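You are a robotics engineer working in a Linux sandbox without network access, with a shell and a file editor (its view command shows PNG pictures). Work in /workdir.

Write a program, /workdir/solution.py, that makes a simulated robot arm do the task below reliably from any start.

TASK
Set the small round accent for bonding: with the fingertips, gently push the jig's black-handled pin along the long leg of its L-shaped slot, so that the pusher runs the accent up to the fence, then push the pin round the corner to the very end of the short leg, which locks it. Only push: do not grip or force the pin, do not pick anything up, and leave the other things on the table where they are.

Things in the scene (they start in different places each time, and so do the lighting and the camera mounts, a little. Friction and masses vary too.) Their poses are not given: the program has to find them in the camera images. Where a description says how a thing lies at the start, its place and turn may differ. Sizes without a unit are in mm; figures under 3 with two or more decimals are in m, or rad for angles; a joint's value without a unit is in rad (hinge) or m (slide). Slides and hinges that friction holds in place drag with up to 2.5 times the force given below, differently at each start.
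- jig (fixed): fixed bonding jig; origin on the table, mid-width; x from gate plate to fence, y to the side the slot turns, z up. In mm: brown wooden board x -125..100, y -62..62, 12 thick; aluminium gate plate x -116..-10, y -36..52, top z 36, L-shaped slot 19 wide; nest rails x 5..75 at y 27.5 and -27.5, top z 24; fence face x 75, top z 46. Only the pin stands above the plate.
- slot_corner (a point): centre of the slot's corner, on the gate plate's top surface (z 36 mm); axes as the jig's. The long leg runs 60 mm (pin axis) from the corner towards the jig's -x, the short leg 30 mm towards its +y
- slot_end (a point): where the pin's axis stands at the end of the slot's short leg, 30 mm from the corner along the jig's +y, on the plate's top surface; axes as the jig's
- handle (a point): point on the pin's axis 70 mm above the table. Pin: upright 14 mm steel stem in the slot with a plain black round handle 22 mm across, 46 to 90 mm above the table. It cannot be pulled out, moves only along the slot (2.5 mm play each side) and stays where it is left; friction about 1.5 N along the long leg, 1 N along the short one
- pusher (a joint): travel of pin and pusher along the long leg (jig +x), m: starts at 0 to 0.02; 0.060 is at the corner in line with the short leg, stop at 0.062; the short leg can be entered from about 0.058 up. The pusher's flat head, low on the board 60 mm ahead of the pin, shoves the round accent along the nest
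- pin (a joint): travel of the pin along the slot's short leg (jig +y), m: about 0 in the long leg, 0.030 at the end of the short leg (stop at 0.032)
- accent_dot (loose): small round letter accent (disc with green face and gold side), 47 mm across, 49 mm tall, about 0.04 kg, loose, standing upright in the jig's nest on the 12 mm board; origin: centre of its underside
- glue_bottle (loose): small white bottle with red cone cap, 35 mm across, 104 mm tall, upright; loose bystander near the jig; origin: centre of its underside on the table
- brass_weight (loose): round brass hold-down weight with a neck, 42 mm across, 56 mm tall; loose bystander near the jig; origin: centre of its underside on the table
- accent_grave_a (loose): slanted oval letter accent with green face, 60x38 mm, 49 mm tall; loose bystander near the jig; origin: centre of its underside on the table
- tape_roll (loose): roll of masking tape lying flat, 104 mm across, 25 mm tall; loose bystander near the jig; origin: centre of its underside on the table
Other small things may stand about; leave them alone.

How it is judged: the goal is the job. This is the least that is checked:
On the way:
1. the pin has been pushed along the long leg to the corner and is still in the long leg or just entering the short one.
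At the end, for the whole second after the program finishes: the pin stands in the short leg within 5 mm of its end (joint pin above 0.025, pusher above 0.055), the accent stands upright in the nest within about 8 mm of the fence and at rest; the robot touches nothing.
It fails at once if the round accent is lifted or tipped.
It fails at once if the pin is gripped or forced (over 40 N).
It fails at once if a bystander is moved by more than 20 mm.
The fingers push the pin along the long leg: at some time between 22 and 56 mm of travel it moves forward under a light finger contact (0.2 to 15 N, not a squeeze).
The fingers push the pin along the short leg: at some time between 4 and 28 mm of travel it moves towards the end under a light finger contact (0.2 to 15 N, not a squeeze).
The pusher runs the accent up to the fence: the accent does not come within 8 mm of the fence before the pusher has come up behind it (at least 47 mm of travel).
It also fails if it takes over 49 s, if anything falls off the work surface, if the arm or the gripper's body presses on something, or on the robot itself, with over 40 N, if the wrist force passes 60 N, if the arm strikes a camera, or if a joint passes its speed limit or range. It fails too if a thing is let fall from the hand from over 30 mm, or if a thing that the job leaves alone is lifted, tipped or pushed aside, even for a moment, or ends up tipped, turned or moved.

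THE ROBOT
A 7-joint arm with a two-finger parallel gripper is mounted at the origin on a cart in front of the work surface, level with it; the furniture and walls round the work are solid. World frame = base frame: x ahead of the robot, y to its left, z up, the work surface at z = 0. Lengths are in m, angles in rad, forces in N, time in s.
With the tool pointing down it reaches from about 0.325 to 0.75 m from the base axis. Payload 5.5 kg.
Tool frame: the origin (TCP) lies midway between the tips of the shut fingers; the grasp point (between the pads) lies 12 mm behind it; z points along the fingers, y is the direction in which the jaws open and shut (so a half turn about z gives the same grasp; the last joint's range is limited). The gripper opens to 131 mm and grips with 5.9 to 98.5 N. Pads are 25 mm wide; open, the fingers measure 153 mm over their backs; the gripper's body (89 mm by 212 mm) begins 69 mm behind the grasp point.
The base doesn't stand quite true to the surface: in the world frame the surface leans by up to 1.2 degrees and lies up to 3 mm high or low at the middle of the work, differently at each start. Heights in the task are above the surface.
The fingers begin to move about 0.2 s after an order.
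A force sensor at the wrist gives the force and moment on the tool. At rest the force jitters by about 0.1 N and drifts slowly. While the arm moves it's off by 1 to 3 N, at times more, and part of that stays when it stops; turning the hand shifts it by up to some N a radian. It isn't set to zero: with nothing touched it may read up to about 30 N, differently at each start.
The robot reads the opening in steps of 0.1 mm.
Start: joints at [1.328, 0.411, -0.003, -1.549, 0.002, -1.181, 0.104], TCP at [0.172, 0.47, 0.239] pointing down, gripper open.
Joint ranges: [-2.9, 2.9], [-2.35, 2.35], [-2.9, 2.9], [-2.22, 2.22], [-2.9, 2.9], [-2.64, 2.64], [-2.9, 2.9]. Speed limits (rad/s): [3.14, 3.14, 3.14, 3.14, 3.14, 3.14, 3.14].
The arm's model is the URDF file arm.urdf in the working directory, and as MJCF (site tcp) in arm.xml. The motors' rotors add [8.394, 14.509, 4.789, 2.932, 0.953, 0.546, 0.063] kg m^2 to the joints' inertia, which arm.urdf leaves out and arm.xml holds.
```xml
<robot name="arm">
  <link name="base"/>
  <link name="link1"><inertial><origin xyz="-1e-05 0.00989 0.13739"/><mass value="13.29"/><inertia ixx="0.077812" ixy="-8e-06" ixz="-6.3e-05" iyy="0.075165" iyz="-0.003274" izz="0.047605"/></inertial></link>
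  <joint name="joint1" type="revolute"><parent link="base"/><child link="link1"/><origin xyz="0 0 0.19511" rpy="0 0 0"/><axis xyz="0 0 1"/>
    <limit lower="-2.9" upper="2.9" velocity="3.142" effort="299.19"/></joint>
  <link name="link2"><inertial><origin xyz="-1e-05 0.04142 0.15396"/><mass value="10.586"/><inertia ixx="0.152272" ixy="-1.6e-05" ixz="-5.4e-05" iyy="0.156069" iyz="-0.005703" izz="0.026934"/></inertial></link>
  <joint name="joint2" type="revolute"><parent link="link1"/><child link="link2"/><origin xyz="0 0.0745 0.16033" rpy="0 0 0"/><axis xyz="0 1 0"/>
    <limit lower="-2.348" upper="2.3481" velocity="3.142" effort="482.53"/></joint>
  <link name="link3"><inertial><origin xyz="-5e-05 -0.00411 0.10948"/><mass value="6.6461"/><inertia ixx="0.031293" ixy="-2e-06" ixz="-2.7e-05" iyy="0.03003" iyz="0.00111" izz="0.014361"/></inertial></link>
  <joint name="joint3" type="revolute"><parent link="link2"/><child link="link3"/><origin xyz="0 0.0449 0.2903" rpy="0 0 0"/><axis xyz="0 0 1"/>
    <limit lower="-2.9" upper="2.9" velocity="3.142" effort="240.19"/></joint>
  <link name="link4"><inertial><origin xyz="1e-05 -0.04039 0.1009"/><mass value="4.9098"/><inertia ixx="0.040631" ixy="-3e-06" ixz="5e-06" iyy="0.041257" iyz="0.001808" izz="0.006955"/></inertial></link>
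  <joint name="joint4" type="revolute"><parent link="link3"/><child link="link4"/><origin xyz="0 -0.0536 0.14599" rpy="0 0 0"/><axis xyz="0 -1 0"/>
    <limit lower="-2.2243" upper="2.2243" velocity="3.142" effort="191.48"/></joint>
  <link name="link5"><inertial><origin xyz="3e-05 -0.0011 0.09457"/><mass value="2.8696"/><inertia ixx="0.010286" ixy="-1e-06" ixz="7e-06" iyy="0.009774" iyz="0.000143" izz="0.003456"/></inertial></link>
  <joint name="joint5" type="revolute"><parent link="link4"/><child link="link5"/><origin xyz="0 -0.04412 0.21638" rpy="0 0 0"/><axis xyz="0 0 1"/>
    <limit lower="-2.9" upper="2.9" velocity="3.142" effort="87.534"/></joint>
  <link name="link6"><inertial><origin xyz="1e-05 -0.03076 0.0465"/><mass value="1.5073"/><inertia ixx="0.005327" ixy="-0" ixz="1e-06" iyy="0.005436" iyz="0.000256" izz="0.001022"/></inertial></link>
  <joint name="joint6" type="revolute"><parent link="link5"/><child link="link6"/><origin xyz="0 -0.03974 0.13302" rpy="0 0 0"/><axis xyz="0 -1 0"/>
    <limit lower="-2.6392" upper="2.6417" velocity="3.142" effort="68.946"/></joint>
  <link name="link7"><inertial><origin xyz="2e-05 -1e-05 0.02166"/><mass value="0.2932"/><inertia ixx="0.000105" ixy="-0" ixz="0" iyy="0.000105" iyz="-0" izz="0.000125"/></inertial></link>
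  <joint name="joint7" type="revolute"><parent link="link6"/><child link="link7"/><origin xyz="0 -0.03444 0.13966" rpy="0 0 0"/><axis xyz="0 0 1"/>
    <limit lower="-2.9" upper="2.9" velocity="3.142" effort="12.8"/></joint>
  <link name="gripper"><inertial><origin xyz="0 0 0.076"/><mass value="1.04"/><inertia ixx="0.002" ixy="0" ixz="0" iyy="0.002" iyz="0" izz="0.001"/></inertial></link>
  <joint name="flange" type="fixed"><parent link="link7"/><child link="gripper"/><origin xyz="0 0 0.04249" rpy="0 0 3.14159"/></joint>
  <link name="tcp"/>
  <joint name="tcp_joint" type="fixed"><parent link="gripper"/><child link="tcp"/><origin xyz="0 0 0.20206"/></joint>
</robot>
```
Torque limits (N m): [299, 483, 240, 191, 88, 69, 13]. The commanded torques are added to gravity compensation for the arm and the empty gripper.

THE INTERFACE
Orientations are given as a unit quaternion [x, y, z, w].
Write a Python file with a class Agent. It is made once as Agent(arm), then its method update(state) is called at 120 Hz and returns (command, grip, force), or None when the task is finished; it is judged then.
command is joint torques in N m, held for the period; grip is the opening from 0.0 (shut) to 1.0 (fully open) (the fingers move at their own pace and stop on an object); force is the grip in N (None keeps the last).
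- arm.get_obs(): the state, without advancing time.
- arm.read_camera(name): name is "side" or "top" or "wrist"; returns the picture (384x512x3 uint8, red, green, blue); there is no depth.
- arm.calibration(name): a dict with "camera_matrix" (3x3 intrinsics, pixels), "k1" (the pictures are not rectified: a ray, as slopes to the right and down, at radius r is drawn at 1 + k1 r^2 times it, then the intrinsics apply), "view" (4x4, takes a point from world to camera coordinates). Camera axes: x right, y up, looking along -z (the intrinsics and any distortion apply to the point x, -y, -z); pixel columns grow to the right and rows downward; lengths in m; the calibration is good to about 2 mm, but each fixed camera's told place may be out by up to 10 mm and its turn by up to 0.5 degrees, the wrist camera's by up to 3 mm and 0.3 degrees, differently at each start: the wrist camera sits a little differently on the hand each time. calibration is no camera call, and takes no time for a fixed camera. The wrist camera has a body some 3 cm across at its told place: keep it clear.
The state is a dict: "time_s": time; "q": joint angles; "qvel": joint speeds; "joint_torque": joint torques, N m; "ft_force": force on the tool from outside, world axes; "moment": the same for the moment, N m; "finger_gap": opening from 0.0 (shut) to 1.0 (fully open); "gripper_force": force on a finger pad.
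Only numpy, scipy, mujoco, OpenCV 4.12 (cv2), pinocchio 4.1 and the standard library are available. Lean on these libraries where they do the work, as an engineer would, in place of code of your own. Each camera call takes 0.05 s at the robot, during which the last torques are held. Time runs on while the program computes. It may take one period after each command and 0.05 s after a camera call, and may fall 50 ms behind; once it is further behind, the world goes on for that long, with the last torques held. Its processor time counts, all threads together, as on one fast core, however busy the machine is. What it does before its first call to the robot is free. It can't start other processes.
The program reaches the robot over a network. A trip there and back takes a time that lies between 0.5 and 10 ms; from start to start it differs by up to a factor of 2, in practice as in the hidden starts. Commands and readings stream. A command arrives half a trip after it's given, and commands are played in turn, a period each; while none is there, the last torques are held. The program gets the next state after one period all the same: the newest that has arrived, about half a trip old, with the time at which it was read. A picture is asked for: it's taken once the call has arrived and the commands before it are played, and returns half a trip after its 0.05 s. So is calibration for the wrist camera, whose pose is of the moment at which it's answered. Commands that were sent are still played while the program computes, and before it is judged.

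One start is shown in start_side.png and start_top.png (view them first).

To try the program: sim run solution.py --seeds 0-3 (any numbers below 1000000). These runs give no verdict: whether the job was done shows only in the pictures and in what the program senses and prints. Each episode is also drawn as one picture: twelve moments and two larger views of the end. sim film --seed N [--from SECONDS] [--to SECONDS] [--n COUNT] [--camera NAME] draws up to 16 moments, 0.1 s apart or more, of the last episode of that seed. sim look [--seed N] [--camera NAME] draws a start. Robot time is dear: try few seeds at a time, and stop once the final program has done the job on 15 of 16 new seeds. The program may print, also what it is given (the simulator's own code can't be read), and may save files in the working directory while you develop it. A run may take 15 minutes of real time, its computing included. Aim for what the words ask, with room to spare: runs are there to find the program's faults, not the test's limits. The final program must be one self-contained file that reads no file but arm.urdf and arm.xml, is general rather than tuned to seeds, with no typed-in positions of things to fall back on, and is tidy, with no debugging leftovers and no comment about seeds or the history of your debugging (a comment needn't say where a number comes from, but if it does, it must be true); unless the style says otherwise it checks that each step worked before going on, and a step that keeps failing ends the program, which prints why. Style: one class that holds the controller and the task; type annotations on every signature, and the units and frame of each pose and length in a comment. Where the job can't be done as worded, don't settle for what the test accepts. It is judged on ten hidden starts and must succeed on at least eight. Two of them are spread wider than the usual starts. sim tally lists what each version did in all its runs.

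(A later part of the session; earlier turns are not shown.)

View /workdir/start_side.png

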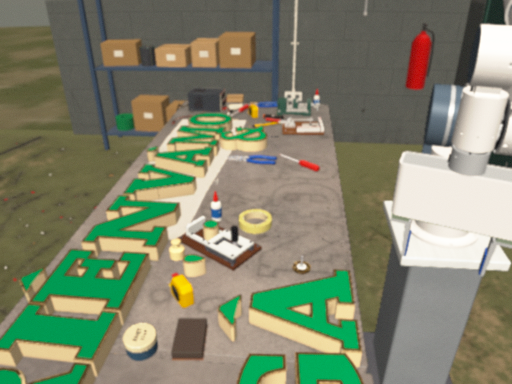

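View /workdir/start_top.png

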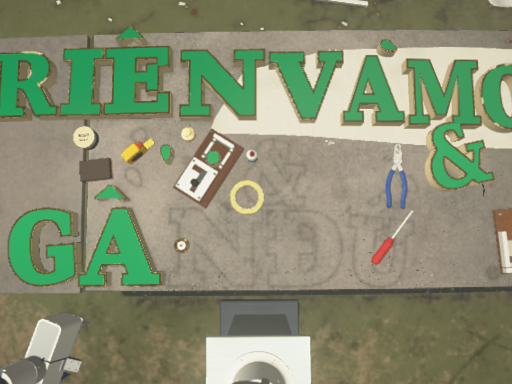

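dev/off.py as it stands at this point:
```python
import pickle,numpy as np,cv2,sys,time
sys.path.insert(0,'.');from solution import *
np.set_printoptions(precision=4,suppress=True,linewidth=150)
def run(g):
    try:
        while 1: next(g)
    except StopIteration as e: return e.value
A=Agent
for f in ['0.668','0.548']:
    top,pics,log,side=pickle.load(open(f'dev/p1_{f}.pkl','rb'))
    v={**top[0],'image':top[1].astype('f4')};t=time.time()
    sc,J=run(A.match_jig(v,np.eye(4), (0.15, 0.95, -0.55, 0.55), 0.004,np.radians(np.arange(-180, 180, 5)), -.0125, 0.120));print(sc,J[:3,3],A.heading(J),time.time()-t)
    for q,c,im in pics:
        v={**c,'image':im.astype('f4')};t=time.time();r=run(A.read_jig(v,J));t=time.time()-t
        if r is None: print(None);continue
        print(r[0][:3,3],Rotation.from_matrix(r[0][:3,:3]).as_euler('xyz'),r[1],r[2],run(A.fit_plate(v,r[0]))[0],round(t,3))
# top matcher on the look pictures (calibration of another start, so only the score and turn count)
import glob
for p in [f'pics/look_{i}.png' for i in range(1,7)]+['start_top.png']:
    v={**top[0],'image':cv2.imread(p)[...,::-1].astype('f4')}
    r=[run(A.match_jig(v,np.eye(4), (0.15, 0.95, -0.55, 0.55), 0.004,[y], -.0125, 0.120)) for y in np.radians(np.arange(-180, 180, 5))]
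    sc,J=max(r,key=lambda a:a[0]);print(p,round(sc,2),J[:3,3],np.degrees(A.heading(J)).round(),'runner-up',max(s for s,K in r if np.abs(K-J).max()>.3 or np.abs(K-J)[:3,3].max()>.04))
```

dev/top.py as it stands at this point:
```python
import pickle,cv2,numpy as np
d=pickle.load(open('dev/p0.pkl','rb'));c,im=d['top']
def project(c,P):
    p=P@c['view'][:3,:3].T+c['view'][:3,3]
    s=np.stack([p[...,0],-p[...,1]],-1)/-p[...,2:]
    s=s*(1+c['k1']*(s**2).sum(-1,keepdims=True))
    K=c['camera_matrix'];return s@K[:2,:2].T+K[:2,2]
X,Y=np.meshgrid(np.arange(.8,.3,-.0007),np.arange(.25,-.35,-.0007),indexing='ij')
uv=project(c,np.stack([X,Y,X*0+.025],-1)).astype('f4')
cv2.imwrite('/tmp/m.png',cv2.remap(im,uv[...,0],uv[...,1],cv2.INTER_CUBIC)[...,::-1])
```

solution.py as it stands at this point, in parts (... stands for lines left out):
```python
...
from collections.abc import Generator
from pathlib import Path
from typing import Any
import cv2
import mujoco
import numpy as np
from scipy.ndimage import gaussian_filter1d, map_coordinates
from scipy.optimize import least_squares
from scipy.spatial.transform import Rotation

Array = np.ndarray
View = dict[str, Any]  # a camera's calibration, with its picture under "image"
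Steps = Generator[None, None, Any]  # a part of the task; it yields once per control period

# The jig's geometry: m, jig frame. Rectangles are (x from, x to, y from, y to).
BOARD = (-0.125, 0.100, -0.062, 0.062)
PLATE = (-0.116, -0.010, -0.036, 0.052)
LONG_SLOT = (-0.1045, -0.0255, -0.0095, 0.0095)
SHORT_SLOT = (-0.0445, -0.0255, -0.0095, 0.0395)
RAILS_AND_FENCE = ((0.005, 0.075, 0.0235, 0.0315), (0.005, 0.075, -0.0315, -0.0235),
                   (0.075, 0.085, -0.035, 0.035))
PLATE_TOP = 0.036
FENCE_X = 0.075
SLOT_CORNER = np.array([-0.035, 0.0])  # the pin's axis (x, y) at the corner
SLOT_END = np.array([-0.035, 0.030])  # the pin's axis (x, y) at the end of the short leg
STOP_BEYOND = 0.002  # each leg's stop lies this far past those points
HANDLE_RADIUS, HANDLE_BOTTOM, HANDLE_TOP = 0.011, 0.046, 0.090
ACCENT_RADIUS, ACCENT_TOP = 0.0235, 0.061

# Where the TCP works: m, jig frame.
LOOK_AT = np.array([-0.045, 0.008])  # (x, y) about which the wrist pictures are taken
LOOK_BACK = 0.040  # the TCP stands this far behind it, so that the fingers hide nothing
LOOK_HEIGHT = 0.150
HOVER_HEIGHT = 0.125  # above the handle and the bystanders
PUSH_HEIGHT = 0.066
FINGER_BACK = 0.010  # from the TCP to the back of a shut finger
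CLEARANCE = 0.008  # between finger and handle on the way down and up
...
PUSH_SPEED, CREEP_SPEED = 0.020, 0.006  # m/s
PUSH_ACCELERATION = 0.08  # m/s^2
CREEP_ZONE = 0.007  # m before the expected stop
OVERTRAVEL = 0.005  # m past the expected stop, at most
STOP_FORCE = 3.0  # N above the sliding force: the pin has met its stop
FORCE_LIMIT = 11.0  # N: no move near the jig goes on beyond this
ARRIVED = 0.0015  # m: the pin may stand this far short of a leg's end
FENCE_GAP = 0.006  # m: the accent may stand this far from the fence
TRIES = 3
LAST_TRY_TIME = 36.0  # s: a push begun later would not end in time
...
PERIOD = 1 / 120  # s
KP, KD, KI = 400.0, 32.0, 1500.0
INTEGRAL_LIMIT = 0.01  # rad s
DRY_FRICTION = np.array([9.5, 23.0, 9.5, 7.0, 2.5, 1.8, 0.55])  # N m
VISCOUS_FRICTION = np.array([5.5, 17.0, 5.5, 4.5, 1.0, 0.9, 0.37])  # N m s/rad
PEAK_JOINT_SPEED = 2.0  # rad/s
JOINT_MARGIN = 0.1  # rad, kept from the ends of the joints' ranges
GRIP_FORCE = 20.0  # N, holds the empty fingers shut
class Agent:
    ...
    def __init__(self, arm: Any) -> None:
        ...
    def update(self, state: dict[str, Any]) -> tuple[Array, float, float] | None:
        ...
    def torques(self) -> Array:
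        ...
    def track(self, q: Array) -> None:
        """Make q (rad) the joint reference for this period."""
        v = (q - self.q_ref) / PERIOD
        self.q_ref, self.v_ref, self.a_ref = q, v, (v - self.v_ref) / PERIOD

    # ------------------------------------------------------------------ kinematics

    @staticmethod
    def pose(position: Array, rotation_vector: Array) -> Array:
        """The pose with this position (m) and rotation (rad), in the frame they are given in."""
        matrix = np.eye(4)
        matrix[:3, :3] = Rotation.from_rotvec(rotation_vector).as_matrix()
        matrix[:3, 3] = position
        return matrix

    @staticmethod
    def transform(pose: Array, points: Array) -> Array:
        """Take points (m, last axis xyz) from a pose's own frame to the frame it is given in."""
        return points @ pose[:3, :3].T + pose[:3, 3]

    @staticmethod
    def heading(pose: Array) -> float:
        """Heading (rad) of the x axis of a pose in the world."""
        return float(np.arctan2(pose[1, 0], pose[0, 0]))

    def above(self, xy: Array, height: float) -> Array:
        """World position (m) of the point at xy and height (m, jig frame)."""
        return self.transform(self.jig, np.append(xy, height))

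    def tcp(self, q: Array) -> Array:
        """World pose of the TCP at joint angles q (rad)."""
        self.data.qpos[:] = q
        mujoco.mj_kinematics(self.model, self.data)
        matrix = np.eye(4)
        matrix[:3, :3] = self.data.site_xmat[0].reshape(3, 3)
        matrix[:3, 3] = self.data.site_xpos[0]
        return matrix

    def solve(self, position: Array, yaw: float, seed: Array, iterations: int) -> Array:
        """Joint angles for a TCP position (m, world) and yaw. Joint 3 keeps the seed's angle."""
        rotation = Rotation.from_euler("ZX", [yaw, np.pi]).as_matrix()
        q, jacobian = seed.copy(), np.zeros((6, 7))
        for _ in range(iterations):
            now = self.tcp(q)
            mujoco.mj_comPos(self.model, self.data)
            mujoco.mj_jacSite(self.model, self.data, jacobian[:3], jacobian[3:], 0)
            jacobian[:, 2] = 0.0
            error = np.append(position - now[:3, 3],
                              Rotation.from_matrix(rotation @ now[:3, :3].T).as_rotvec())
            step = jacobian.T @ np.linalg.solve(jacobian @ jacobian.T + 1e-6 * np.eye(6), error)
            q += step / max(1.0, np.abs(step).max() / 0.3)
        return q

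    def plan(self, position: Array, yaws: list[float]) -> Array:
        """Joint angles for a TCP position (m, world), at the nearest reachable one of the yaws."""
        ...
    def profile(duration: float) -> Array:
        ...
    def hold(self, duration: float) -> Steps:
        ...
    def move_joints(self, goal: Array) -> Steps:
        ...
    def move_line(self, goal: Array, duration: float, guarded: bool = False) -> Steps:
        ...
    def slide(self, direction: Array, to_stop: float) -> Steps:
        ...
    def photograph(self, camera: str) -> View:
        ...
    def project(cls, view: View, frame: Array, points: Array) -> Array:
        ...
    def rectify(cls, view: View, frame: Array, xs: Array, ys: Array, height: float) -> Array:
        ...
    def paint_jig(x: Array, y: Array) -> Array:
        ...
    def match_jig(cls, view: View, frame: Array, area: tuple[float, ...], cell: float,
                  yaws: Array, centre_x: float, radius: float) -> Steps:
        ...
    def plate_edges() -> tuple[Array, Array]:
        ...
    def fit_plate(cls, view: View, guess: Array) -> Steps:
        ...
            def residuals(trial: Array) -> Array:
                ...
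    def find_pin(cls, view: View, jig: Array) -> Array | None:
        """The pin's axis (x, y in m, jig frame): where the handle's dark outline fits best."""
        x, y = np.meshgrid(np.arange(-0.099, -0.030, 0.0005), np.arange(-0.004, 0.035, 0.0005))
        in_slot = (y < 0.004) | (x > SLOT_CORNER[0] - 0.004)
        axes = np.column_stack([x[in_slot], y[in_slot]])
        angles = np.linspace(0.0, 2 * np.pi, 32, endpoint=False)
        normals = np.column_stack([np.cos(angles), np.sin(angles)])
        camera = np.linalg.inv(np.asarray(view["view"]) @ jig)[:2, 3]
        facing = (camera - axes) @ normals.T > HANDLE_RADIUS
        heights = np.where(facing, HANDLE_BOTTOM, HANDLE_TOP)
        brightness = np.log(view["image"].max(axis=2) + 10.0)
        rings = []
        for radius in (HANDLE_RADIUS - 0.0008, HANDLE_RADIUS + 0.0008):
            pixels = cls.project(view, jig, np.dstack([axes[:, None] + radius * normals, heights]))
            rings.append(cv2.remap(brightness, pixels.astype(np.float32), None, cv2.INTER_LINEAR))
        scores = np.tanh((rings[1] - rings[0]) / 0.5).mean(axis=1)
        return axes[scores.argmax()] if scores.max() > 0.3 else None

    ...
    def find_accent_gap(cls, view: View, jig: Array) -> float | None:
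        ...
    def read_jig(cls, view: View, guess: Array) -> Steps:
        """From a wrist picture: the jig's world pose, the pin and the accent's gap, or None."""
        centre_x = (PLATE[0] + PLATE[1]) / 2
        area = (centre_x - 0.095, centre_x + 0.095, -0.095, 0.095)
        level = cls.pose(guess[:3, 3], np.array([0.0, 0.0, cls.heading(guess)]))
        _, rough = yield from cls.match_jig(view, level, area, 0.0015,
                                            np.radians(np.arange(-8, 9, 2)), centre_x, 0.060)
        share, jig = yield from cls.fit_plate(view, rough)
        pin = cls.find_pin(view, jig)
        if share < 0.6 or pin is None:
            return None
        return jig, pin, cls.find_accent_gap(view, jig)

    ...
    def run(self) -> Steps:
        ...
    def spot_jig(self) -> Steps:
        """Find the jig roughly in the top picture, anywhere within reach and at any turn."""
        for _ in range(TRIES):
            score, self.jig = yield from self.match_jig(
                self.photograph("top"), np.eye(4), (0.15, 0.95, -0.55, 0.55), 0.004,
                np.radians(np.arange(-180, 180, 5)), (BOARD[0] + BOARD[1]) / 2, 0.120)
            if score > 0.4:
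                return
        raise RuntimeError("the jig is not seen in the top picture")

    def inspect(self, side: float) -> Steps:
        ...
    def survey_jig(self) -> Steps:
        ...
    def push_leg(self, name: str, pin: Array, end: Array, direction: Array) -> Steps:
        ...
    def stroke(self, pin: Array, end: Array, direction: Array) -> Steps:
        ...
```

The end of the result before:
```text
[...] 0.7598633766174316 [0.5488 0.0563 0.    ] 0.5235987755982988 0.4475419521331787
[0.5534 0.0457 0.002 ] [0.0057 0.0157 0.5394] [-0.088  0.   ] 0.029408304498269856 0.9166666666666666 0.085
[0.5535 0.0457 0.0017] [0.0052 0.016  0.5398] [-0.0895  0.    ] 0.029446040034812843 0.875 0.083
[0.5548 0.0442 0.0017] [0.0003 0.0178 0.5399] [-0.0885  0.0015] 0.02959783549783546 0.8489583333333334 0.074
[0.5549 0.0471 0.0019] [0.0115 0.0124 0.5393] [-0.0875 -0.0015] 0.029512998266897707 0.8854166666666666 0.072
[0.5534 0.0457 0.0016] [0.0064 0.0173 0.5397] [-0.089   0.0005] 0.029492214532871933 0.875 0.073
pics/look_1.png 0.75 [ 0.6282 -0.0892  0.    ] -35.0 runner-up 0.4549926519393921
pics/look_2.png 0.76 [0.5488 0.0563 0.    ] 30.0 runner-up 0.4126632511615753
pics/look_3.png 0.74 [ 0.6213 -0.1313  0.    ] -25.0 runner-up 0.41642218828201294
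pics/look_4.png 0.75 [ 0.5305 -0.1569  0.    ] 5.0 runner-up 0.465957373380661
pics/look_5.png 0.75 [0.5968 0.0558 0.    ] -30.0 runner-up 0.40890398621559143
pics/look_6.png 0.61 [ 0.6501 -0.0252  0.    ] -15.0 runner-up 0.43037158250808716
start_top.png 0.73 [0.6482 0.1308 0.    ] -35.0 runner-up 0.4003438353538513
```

```bash
cd /workdir; python - <<'E'
s=open('solution.py').read()
a=s.index("    @staticmethod\n    def paint_jig");b=s.index("    @staticmethod\n    def plate_edges")
s=s[:a]+'''    @staticmethod
    def paint_jig(xs: Array, ys: Array) -> Array:
        """Rough colours of the jig seen from above on a grid (m, jig frame); rows are xs."""
        table, wood, metal, slot = (140, 135, 125), (100, 60, 40), (225, 225, 225), (80, 70, 65)
        x, y = np.meshgrid(xs, ys, indexing="ij")
        picture = np.full((*x.shape, 3), table, np.float32)
        layers = [(BOARD, wood), (PLATE, metal), (LONG_SLOT, slot), (SHORT_SLOT, slot)]
        for (x0, x1, y0, y1), colour in layers + [(part, metal) for part in RAILS_AND_FENCE]:
            picture[(x > x0) & (x < x1) & (y > y0) & (y < y1)] = colour
        return picture

    @classmethod
    def match_jig(cls, view: View, part: Rectangle, centre: Array, reach: float, yaws: Array,
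                  cell: float) -> Steps:
        """Search for a part of the jig within a reach (m) of a point on the table (m, world).

        Tries each world heading in yaws, on a grid of the given cell size (m). Returns the best
        correlation and the jig's world pose.
        """
        xs = np.arange(part[0] - TEMPLATE_MARGIN, part[1] + TEMPLATE_MARGIN, cell)
        ys = np.arange(part[2] - TEMPLATE_MARGIN, part[3] + TEMPLATE_MARGIN, cell)
        template, grid = cls.paint_jig(xs, ys), np.arange(-reach, reach, cell)
        best, best_pose = -1.0, np.eye(4)
        for yaw in yaws:
            frame = cls.pose(centre, np.array([0.0, 0.0, yaw]))
            picture = cls.rectify(view, frame, grid, grid, PLATE_TOP)
            _, score, _, (column, row) = cv2.minMaxLoc(
                cv2.matchTemplate(picture, template, cv2.TM_CCOEFF_NORMED))
            if score > best:
                origin = np.array([grid[row] - xs[0], grid[column] - ys[0], 0.0])
                best, best_pose = score, frame @ cls.pose(origin, np.zeros(3))
            yield
        return best, best_pose

'''+s[b:]
a=s.index("        centre_x = (PLATE[0]");b=s.index("        share, jig = yield")
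s=s[:a]+'''        centre = cls.transform(guess, np.append(LOOK_AT, 0.0))
        yaws = cls.heading(guess) + np.radians(np.arange(-8, 9, 2))
        _, rough = yield from cls.match_jig(view, PLATE, centre, 0.110, yaws, 0.0015)
'''+s[b:]
s=s.replace('''                self.photograph("top"), np.eye(4), (0.15, 0.95, -0.55, 0.55), 0.004,
                np.radians(np.arange(-180, 180, 5)), (BOARD[0] + BOARD[1]) / 2, 0.120)
            if score > 0.4:''','''                self.photograph("top"), BOARD, WORKSPACE_CENTRE, WORKSPACE_REACH,
                np.radians(np.arange(-180, 180, 5)), 0.004)
            if score > 0.5:''')
s=s.replace('''# Where the TCP works''','''# Searching for the jig.
WORKSPACE_CENTRE = np.array([0.55, 0.0, 0.0])  # m, world: the middle of the arm's reach
WORKSPACE_REACH = 0.5  # m each way from there
TEMPLATE_MARGIN = 0.006  # m of surroundings round the part searched for

# Where the TCP works''')
s=s.replace('''View = dict''','''Rectangle = tuple[float, float, float, float]  # x from, x to, y from, y to
View = dict''').replace(" Rectangles are (x from, x to, y from, y to).","")
open('solution.py','w').write(s)
s=open('dev/off.py').read()
s=s.replace("np.eye(4), (0.15, 0.95, -0.55, 0.55), 0.004,np.radians(np.arange(-180, 180, 5)), -.0125, 0.120","BOARD,WORKSPACE_CENTRE,.5,np.radians(np.arange(-180, 180, 5)),.004").replace("np.eye(4), (0.15, 0.95, -0.55, 0.55), 0.004,[y], -.0125, 0.120","BOARD,WORKSPACE_CENTRE,.5,[y],.004")
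open('dev/off.py','w').write(s)
E
python dev/off.py
cat > dev/tail.py <<'E'

import pickle
_A=Agent
class Agent(_A):
    def __init__(s,arm): super().__init__(arm);s.log=[];s.views=[];s.phase=0
    def photograph(s,c):
        v=super().photograph(c);s.views.append({**v,'image':v['image'].astype('u1'),'jig':s.jig});return v
    def slide(s,d,t):
        s.phase=1;s.dir=d;r=yield from super().slide(d,t);s.phase=0;return r
    def update(s,st):
        r=super().update(st)
        s.log.append(np.r_[st['time_s'],s.phase,s.q_ref,st['q'],st['ft_force']])
        if r is None:
            n=f'dev/r_{s.jig[0,3]:.3f}_{s.jig[1,3]:.3f}.pkl';print(n,np.degrees(s.heading(s.jig)).round(1))
            pickle.dump((np.array(s.log),s.views,s.jig),open(n,'wb'))
        return r
E
cat solution.py dev/tail.py > logged.py
```

```text
0.7570856213569641 [ 0.6694 -0.0787  0.    ] -0.6108652381980153 0.9978518486022949
[ 0.6609 -0.0769  0.0042] [ 0.0086  0.0091 -0.5789] [-0.0785  0.    ] 0.016156600517687615 0.8489583333333334 0.097
[ 0.6607 -0.0772  0.0041] [ 0.0037  0.0084 -0.5792] [-0.0795  0.    ] 0.016508849557522076 0.8385416666666666 0.095
[ 0.6635 -0.0789  0.0039] [-0.0001  0.012  -0.5791] [-0.0785  0.0005] 0.016329289428076217 0.8802083333333334 0.094
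[ 0.6625 -0.0744  0.0044] [ 0.0136  0.0018 -0.5796] [-0.078 -0.001] 0.016135497835497795 0.8489583333333334 0.091
[ 0.6607 -0.0773  0.0041] [ 0.0026  0.008  -0.5792] [-0.08  0.  ] 0.01654799999999995 0.8385416666666666 0.094
0.7885550260543823 [0.5474 0.0585 0.    ] 0.5235987755982988 0.8597376346588135
[0.5535 0.0457 0.0021] [0.0061 0.0152 0.5393] [-0.088  0.   ] 0.029372837370242176 0.9166666666666666 0.09
[0.5534 0.0458 0.0017] [0.0064 0.0161 0.5398] [-0.0895  0.    ] 0.029446040034812843 0.875 0.097
[0.5548 0.0442 0.0016] [-0.0003  0.0184  0.5396] [-0.0885  0.0015] 0.029610822510822473 0.8489583333333334 0.087
[0.5549 0.0471 0.0018] [0.0114 0.0129 0.5393] [-0.088 -0.001] 0.02949999999999996 0.8854166666666666 0.093
[0.5534 0.0457 0.0016] [0.0061 0.0172 0.5397] [-0.089   0.0005] 0.029493939393939357 0.875 0.091
pics/look_1.png 0.79 [ 0.6281 -0.0889  0.    ] -35.0 runner-up 0.5727623105049133
pics/look_2.png 0.79 [0.5474 0.0585 0.    ] 30.0 runner-up 0.5185701251029968
pics/look_3.png 0.78 [ 0.62   -0.1328  0.    ] -30.0 runner-up 0.4949689209461212
pics/look_4.png 0.8 [ 0.5307 -0.1583  0.    ] 5.0 runner-up 0.5498353242874146
pics/look_5.png 0.78 [0.601  0.0583 0.    ] -30.0 runner-up 0.5243837237358093
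pics/look_6.png 0.68 [ 0.6495 -0.0267  0.    ] -15.0 runner-up 0.5143464803695679
start_top.png 0.77 [0.6498 0.1303 0.    ] -35.0 runner-up 0.5363380312919617
```

```bash
cd /workdir; sim run logged.py --seeds 0-1
```

```text
seed 0: ran (27.52 s)
  peaks (forces smoothed over 0.04 s; joint_speed as a share of its limit): {'wrist_N': 6.72, 'joint_speed': 0.64}
  printed:
    long leg: felt the stop at 5.9 N; pin seen +2.5 mm from the leg's end
    short leg: felt the stop at 4.4 N; pin seen +2.0 mm from the leg's end
    Done: pin locked, accent 2.2 mm from the fence.
    dev/r_0.663_-0.077.pkl -33.2
seed 1: ran (27.69 s, 0.25 s of it while the program computed)
  peaks (forces smoothed over 0.04 s; joint_speed as a share of its limit): {'wrist_N': 7.98, 'joint_speed': 0.64}
  printed:
    long leg: felt the stop at 7.4 N; pin seen +1.0 mm from the leg's end
    short leg: felt the stop at 5.0 N; pin seen +2.0 mm from the leg's end
    Done: pin locked, accent 2.1 mm from the fence.
    dev/r_0.555_0.046.pkl 31.0
seed 0 drawn, picture: /workdir/pics/film_5_0.png
seed 1 drawn, picture: /workdir/pics/film_5_1.png
2 run
```

```bash
cd /workdir; cat > dev/pl.py <<'E'
import pickle,numpy as np,cv2,sys
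sys.path.insert(0,'.');from solution import *
a=Agent(None);rows=[]
for f in sys.argv[1:]:
    L,views,J=pickle.load(open(f,'rb'));Ji=np.linalg.inv(J)
    P=np.array([(Ji@a.tcp(r[9:16]))[:3,3] for r in L])*1e3;Pr=np.array([(Ji@a.tcp(r[2:9]))[:3,3] for r in L])*1e3
    F=L[:,16:]@J[:3,:3];ph=L[:,1];st=np.nonzero(np.diff(ph)>0)[0];en=np.nonzero(np.diff(ph)<0)[0];row=[]
    for k,(s,e) in enumerate(zip(st,en)):
        im=np.full((260,500,3),255,'u1');f0=F[s-10:s].mean(0);sl=slice(s-180,e+150)
        n=sl.stop-sl.start;x=np.arange(n)*500/n
        for v in range(-4,11,2):cv2.line(im,(0,180-v*16),(500,180-v*16),(200,)*3 if v else (0,0,0));cv2.putText(im,str(v),(0,180-v*16),0,.35,(0,0,0))
        for j,c in enumerate([(0,0,255),(0,160,0),(255,0,0)]):
            cv2.polylines(im,[np.c_[x,180-16*(f0-F[sl])[:,j]].astype('i4')],0,c)
        row.append(im);print(f,k,'start',P[s].round(1),'end',P[e].round(1),'maxerr',np.abs(P-Pr)[sl].max(0).round(1),'t',L[s,0].round(1),L[e,0].round(1))
    row=row[:2]+[cv2.resize(v['image'][:310,:,::-1],(430,260)) for v in views[-2:]]
    rows.append(np.hstack(row))
cv2.imwrite('/tmp/m.png',np.vstack(rows))
E
python dev/pl.py dev/r_*.pkl; sim film --seed 0 --from 10 --to 25 --n 16 --camera wrist
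```

View /tmp/m.png

View /workdir/pics/film_5_0.png

```text
dev/r_0.555_0.046.pkl 0 start [-116.3    0.4   66.2] end [-52.7   0.6  66. ] maxerr [3.  1.3 0.6] t 9.9 14.2
dev/r_0.555_0.046.pkl 1 start [-33.8 -26.9  66.1] end [-33.9  11.4  66.1] maxerr [0.7 1.1 1.1] t 20.0 22.8
dev/r_0.663_-0.077.pkl 0 start [-107.5   -0.2   66.3] end [-53.    0.6  65.9] maxerr [1.2 1.1 1. ] t 10.1 13.9
dev/r_0.663_-0.077.pkl 1 start [-32.2 -29.2  66.2] end [-32.4  11.5  66.1] maxerr [0.7 1.  0.9] t 19.7 22.6
picture: /workdir/pics/part_0_0.png
```

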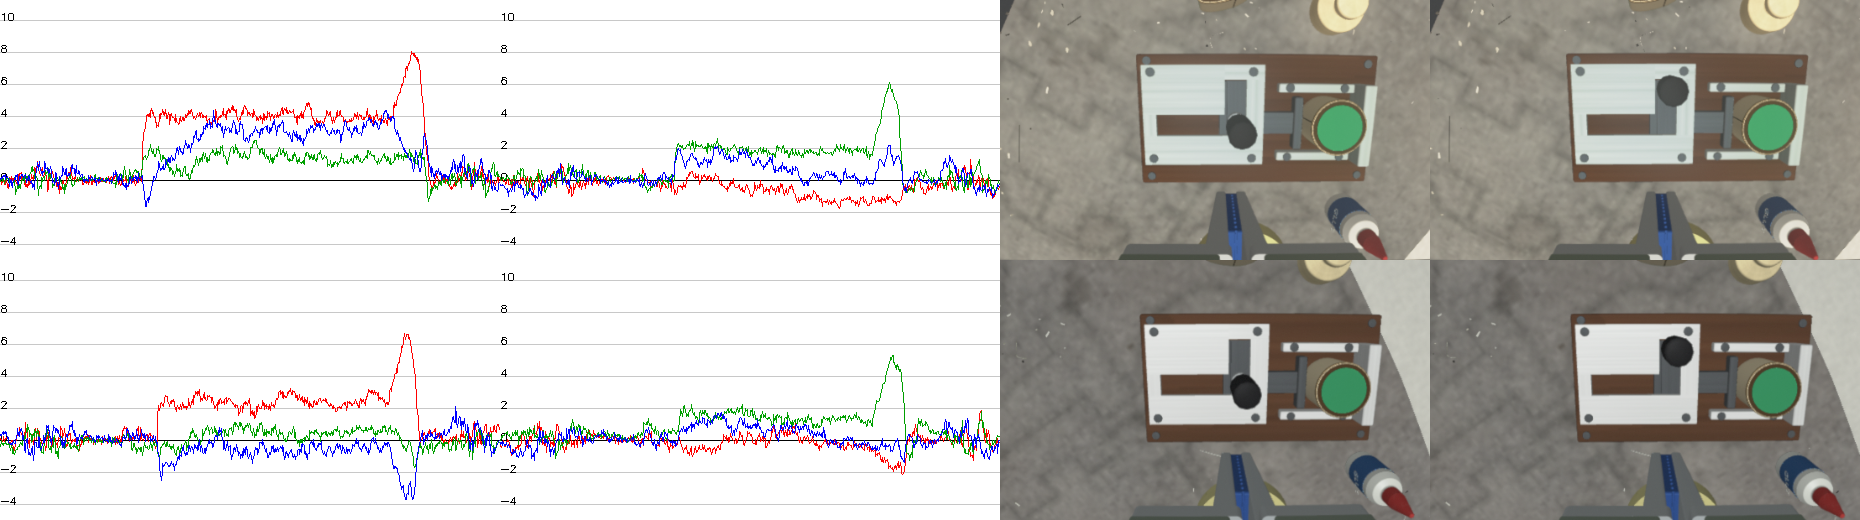

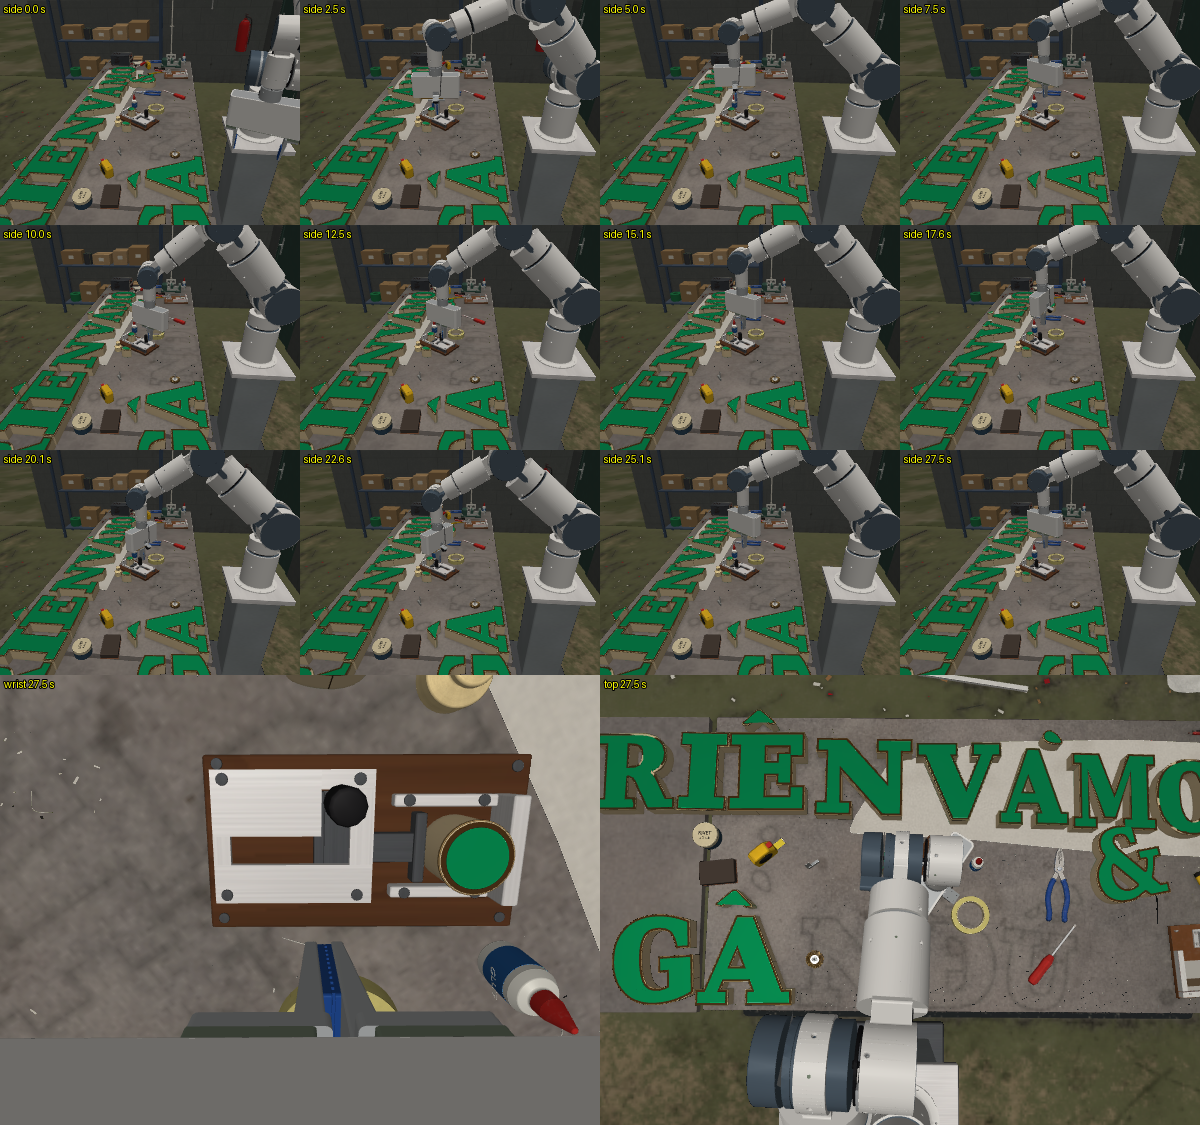

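```bash
cd /workdir; for s in $(seq 20 39); do sim look --seed $s --camera top; done | tail -1
cat > dev/off2.py <<'E'
import pickle,numpy as np,cv2,sys,glob
sys.path.insert(0,'.')
src=open('solution.py').read().replace("        return axes[scores.argmax()]","        far=np.linalg.norm(axes-axes[scores.argmax()],axis=1)>.004;print('   pin score %.2f other %.2f'%(scores.max(),scores[far].max()),end=' ')\n        return axes[scores.argmax()]").replace("        if share < 0.6","        print('share %.2f'%share,end=' ')\n        if share < 0.6")
__file__='solution.py';exec(src)
np.set_printoptions(precision=4,suppress=True,linewidth=150)
def run(g):
    try:
        while 1: next(g)
    except StopIteration as e: return e.value
A=Agent;rng=np.random.default_rng(0)
for f in glob.glob('dev/r_*.pkl'):
    L,views,J=pickle.load(open(f,'rb'))
    for v in views[1:]:
        for gain,off in [(1,0),(.5,0),(1.3,25)]:
            G=J@A.pose(np.r_[rng.uniform(-.018,.018,2),rng.uniform(-.008,.008)],np.r_[0,0,rng.uniform(-.08,.08)])
            r=run(A.read_jig({**v,'image':np.clip(v['image'].astype('f4')*gain+off,0,255)},G));print(gain,r and r[1:])
top=views[0];ims=[]
for i in range(9,29):
    im=cv2.imread(f'pics/look_{i}.png');ims.append(im[90:300,130:410])
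    sc,J=run(A.match_jig({**top,'image':im[...,::-1].astype('f4')},BOARD,WORKSPACE_CENTRE,.5,np.radians(np.arange(-180,180,5)),.004));print(i,round(sc,2),J[:2,3],np.degrees(A.heading(J)).round())
cv2.imwrite('/tmp/m.png',np.vstack([np.hstack(ims[i:i+5]) for i in range(0,20,5)]))
# reach
a=A(None);bad=0;minz=1
for x in [.42,.5,.6,.7,.76]:
  for y in [-.3,0,.3]:
    for yaw in np.radians([-90,-60,-30,0,30,60,90]):
      a.jig=A.pose(np.array([x,y,0]),np.array([0,0,yaw]));a.q_ref=np.array([1.328,.411,-.003,-1.549,.002,-1.181,.104])
      def mj(goal):
        global minz
        minz=min([minz]+[a.tcp(a.q_ref+u*(goal-a.q_ref))[2,3] for u in np.linspace(0,1,15)]);a.q_ref=goal;return;yield
      def rj(*_): return 1;yield
      a.move_joints=mj;a.read_jig=rj;a.photograph=lambda c:0
      try:
        run(a.inspect(-1));run(a.inspect(1))
        for p,dy in [((-.124,0),np.pi/2),((-.035,-.029),0)]:
            run(mj(a.plan(a.above(np.array(p),HOVER_HEIGHT),[yaw+dy,yaw+dy+np.pi])));a.plan(a.above(np.array(p),PUSH_HEIGHT),[yaw+dy,yaw+dy+np.pi]);run(a.inspect(1))
      except RuntimeError as e: print(x,y,np.degrees(yaw).round(),e)
print(minz)
E
python dev/off2.py
```

View /tmp/m.png

```text
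picture: /workdir/pics/look_28.png
   pin score 0.67 other 0.39 share 0.95 1 (array([-0.0795,  0.    ]), 0.01603999999999995)
   pin score 0.65 other 0.39 share 0.95 0.5 (array([-0.0795,  0.    ]), 0.01603263707571797)
   pin score 0.59 other 0.44 share 0.90 1.3 (array([-0.0795,  0.0005]), 0.016393844781445094)
   pin score 0.70 other 0.30 share 0.93 1 (array([-0.0785,  0.0005]), 0.016291018998272837)
   pin score 0.68 other 0.29 share 0.93 0.5 (array([-0.0785,  0.0005]), 0.016259930915371285)
   pin score 0.60 other 0.31 share 0.77 1.3 (array([-0.0785,  0.0015]), 0.016767716535433026)
   pin score 0.61 other 0.33 share 0.94 1 (array([-0.0325,  0.    ]), 0.002193379790940711)
   pin score 0.59 other 0.32 share 0.94 0.5 (array([-0.0325,  0.    ]), 0.0021762652705060517)
   pin score 0.51 other 0.45 share 0.78 1.3 (array([-0.034 ,  0.0025]), 0.0025454140694567556)
   pin score 0.86 other 0.28 share 0.95 1 (array([-0.0335,  0.032 ]), 0.002168695652173855)
   pin score 0.83 other 0.27 share 0.95 0.5 (array([-0.0335,  0.032 ]), 0.002157093124455993)
   pin score 0.72 other 0.23 share 0.74 1.3 (array([-0.034 ,  0.0315]), 0.002483318700614516)
   pin score 0.63 other 0.29 share 0.93 1 (array([-0.0875,  0.    ]), 0.02946338273757625)
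   pin score 0.61 other 0.27 share 0.93 0.5 (array([-0.087,  0.   ]), 0.029450348432055712)
   pin score 0.54 other 0.24 share 0.92 1.3 (array([-0.087,  0.   ]), 0.02954509283819625)
   pin score 0.62 other 0.30 share 0.95 1 (array([-0.088,  0.001]), 0.029618614718614683)
   pin score 0.61 other 0.29 share 0.95 0.5 (array([-0.088,  0.001]), 0.029618614718614683)
   pin score 0.54 other 0.29 share 0.90 1.3 (array([-0.0875,  0.0015]), 0.029934476693051854)
   pin score 0.56 other 0.31 share 0.96 1 (array([-0.034 ,  0.0025]), 0.0019274611398963151)
   pin score 0.55 other 0.22 share 0.96 0.5 (array([-0.034,  0.002]), 0.0019274611398963151)
   pin score 0.48 other 0.28 share 0.83 1.3 (array([-0.0345,  0.0025]), 0.0022738825591585785)
   pin score 0.77 other 0.25 share 0.95 1 (array([-0.0335,  0.032 ]), 0.002061572052401685)
   pin score 0.74 other 0.24 share 0.95 0.5 (array([-0.0335,  0.032 ]), 0.0020877729257641267)
   pin score 0.63 other 0.19 share 0.87 1.3 (array([-0.0335,  0.0315]), 0.0023768821966341294)
9 0.8 [0.521 0.116] 0.0
10 0.78 [0.6138 0.0325] -30.0
11 0.78 [0.5608 0.0019] 10.0
12 0.8 [0.553  0.0952] -30.0
13 0.71 [0.681 0.   ] 0.0
14 0.8 [ 0.5048 -0.0895] -10.0
15 0.8 [ 0.5174 -0.0212] 15.0
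16 0.79 [ 0.5956 -0.0578] -15.0
17 0.74 [0.5613 0.2411] -35.0
18 0.79 [ 0.559  -0.0543] -20.0
19 0.8 [ 0.5253 -0.0503] 5.0
20 0.79 [ 0.5332 -0.0427] -5.0
21 0.8 [0.5239 0.0608] -15.0
22 0.79 [ 0.4985 -0.0451] -20.0
23 0.81 [0.6438 0.1303] 10.0
24 0.8 [ 0.613  -0.0791] 30.0
25 0.79 [ 0.528  -0.1025] -5.0
26 0.79 [0.4814 0.1301] 10.0
27 0.78 [ 0.6104 -0.095 ] 10.0
28 0.8 [ 0.5974 -0.0665] -15.0
0.42 0 -60.0 the hand cannot reach [0.358 0.107 0.066]
0.42 0 -30.0 the hand cannot reach [0.313 0.062 0.125]
0.42 0 0.0 the hand cannot reach [0.296 0.    0.125]
0.42 0 30.0 the hand cannot reach [ 0.313 -0.062  0.125]
0.42 0 60.0 the hand cannot reach [ 0.358 -0.107  0.066]
0.5 0 0.0 the hand cannot reach [0.376 0.    0.066]
0.7 -0.3 -90.0 the hand cannot reach [ 0.747 -0.246  0.15 ]
0.7 -0.3 60.0 the hand cannot reach [ 0.691 -0.369  0.15 ]
0.7 -0.3 90.0 the hand cannot reach [ 0.712 -0.379  0.15 ]
0.7 0.3 -90.0 the hand cannot reach [0.729 0.379 0.15 ]
0.7 0.3 -60.0 the hand cannot reach [0.705 0.377 0.15 ]
0.7 0.3 -30.0 the hand cannot reach [0.685 0.364 0.15 ]
0.7 0.3 90.0 the hand cannot reach [0.731 0.246 0.15 ]
0.76 -0.3 -90.0 the hand cannot reach [ 0.807 -0.245  0.15 ]
0.76 -0.3 -60.0 the hand cannot reach [ 0.779 -0.237  0.15 ]
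0.76 -0.3 -30.0 the hand cannot reach [ 0.745 -0.236  0.15 ]
0.76 -0.3 0.0 the hand cannot reach [ 0.715 -0.332  0.15 ]
0.76 -0.3 30.0 the hand cannot reach [ 0.737 -0.35   0.15 ]
0.76 -0.3 60.0 the hand cannot reach [ 0.709 -0.301  0.15 ]
0.76 -0.3 90.0 the hand cannot reach [ 0.73  -0.311  0.15 ]
0.76 0 -90.0 the hand cannot reach [0.8   0.069 0.15 ]
0.76 0 -60.0 the hand cannot reach [0.777 0.066 0.15 ]
0.76 0 90.0 the hand cannot reach [ 0.784 -0.069  0.15 ]
0.76 0.3 -90.0 the hand cannot reach [0.79  0.379 0.15 ]
0.76 0.3 -60.0 the hand cannot reach [0.766 0.377 0.15 ]
0.76 0.3 -30.0 the hand cannot reach [0.745 0.364 0.15 ]
0.76 0.3 0.0 the hand cannot reach [0.715 0.348 0.15 ]
0.76 0.3 30.0 the hand cannot reach [0.737 0.25  0.15 ]
0.76 0.3 60.0 the hand cannot reach [0.765 0.245 0.15 ]
0.76 0.3 90.0 the hand cannot reach [0.791 0.245 0.15 ]
0.12499999999999956
```

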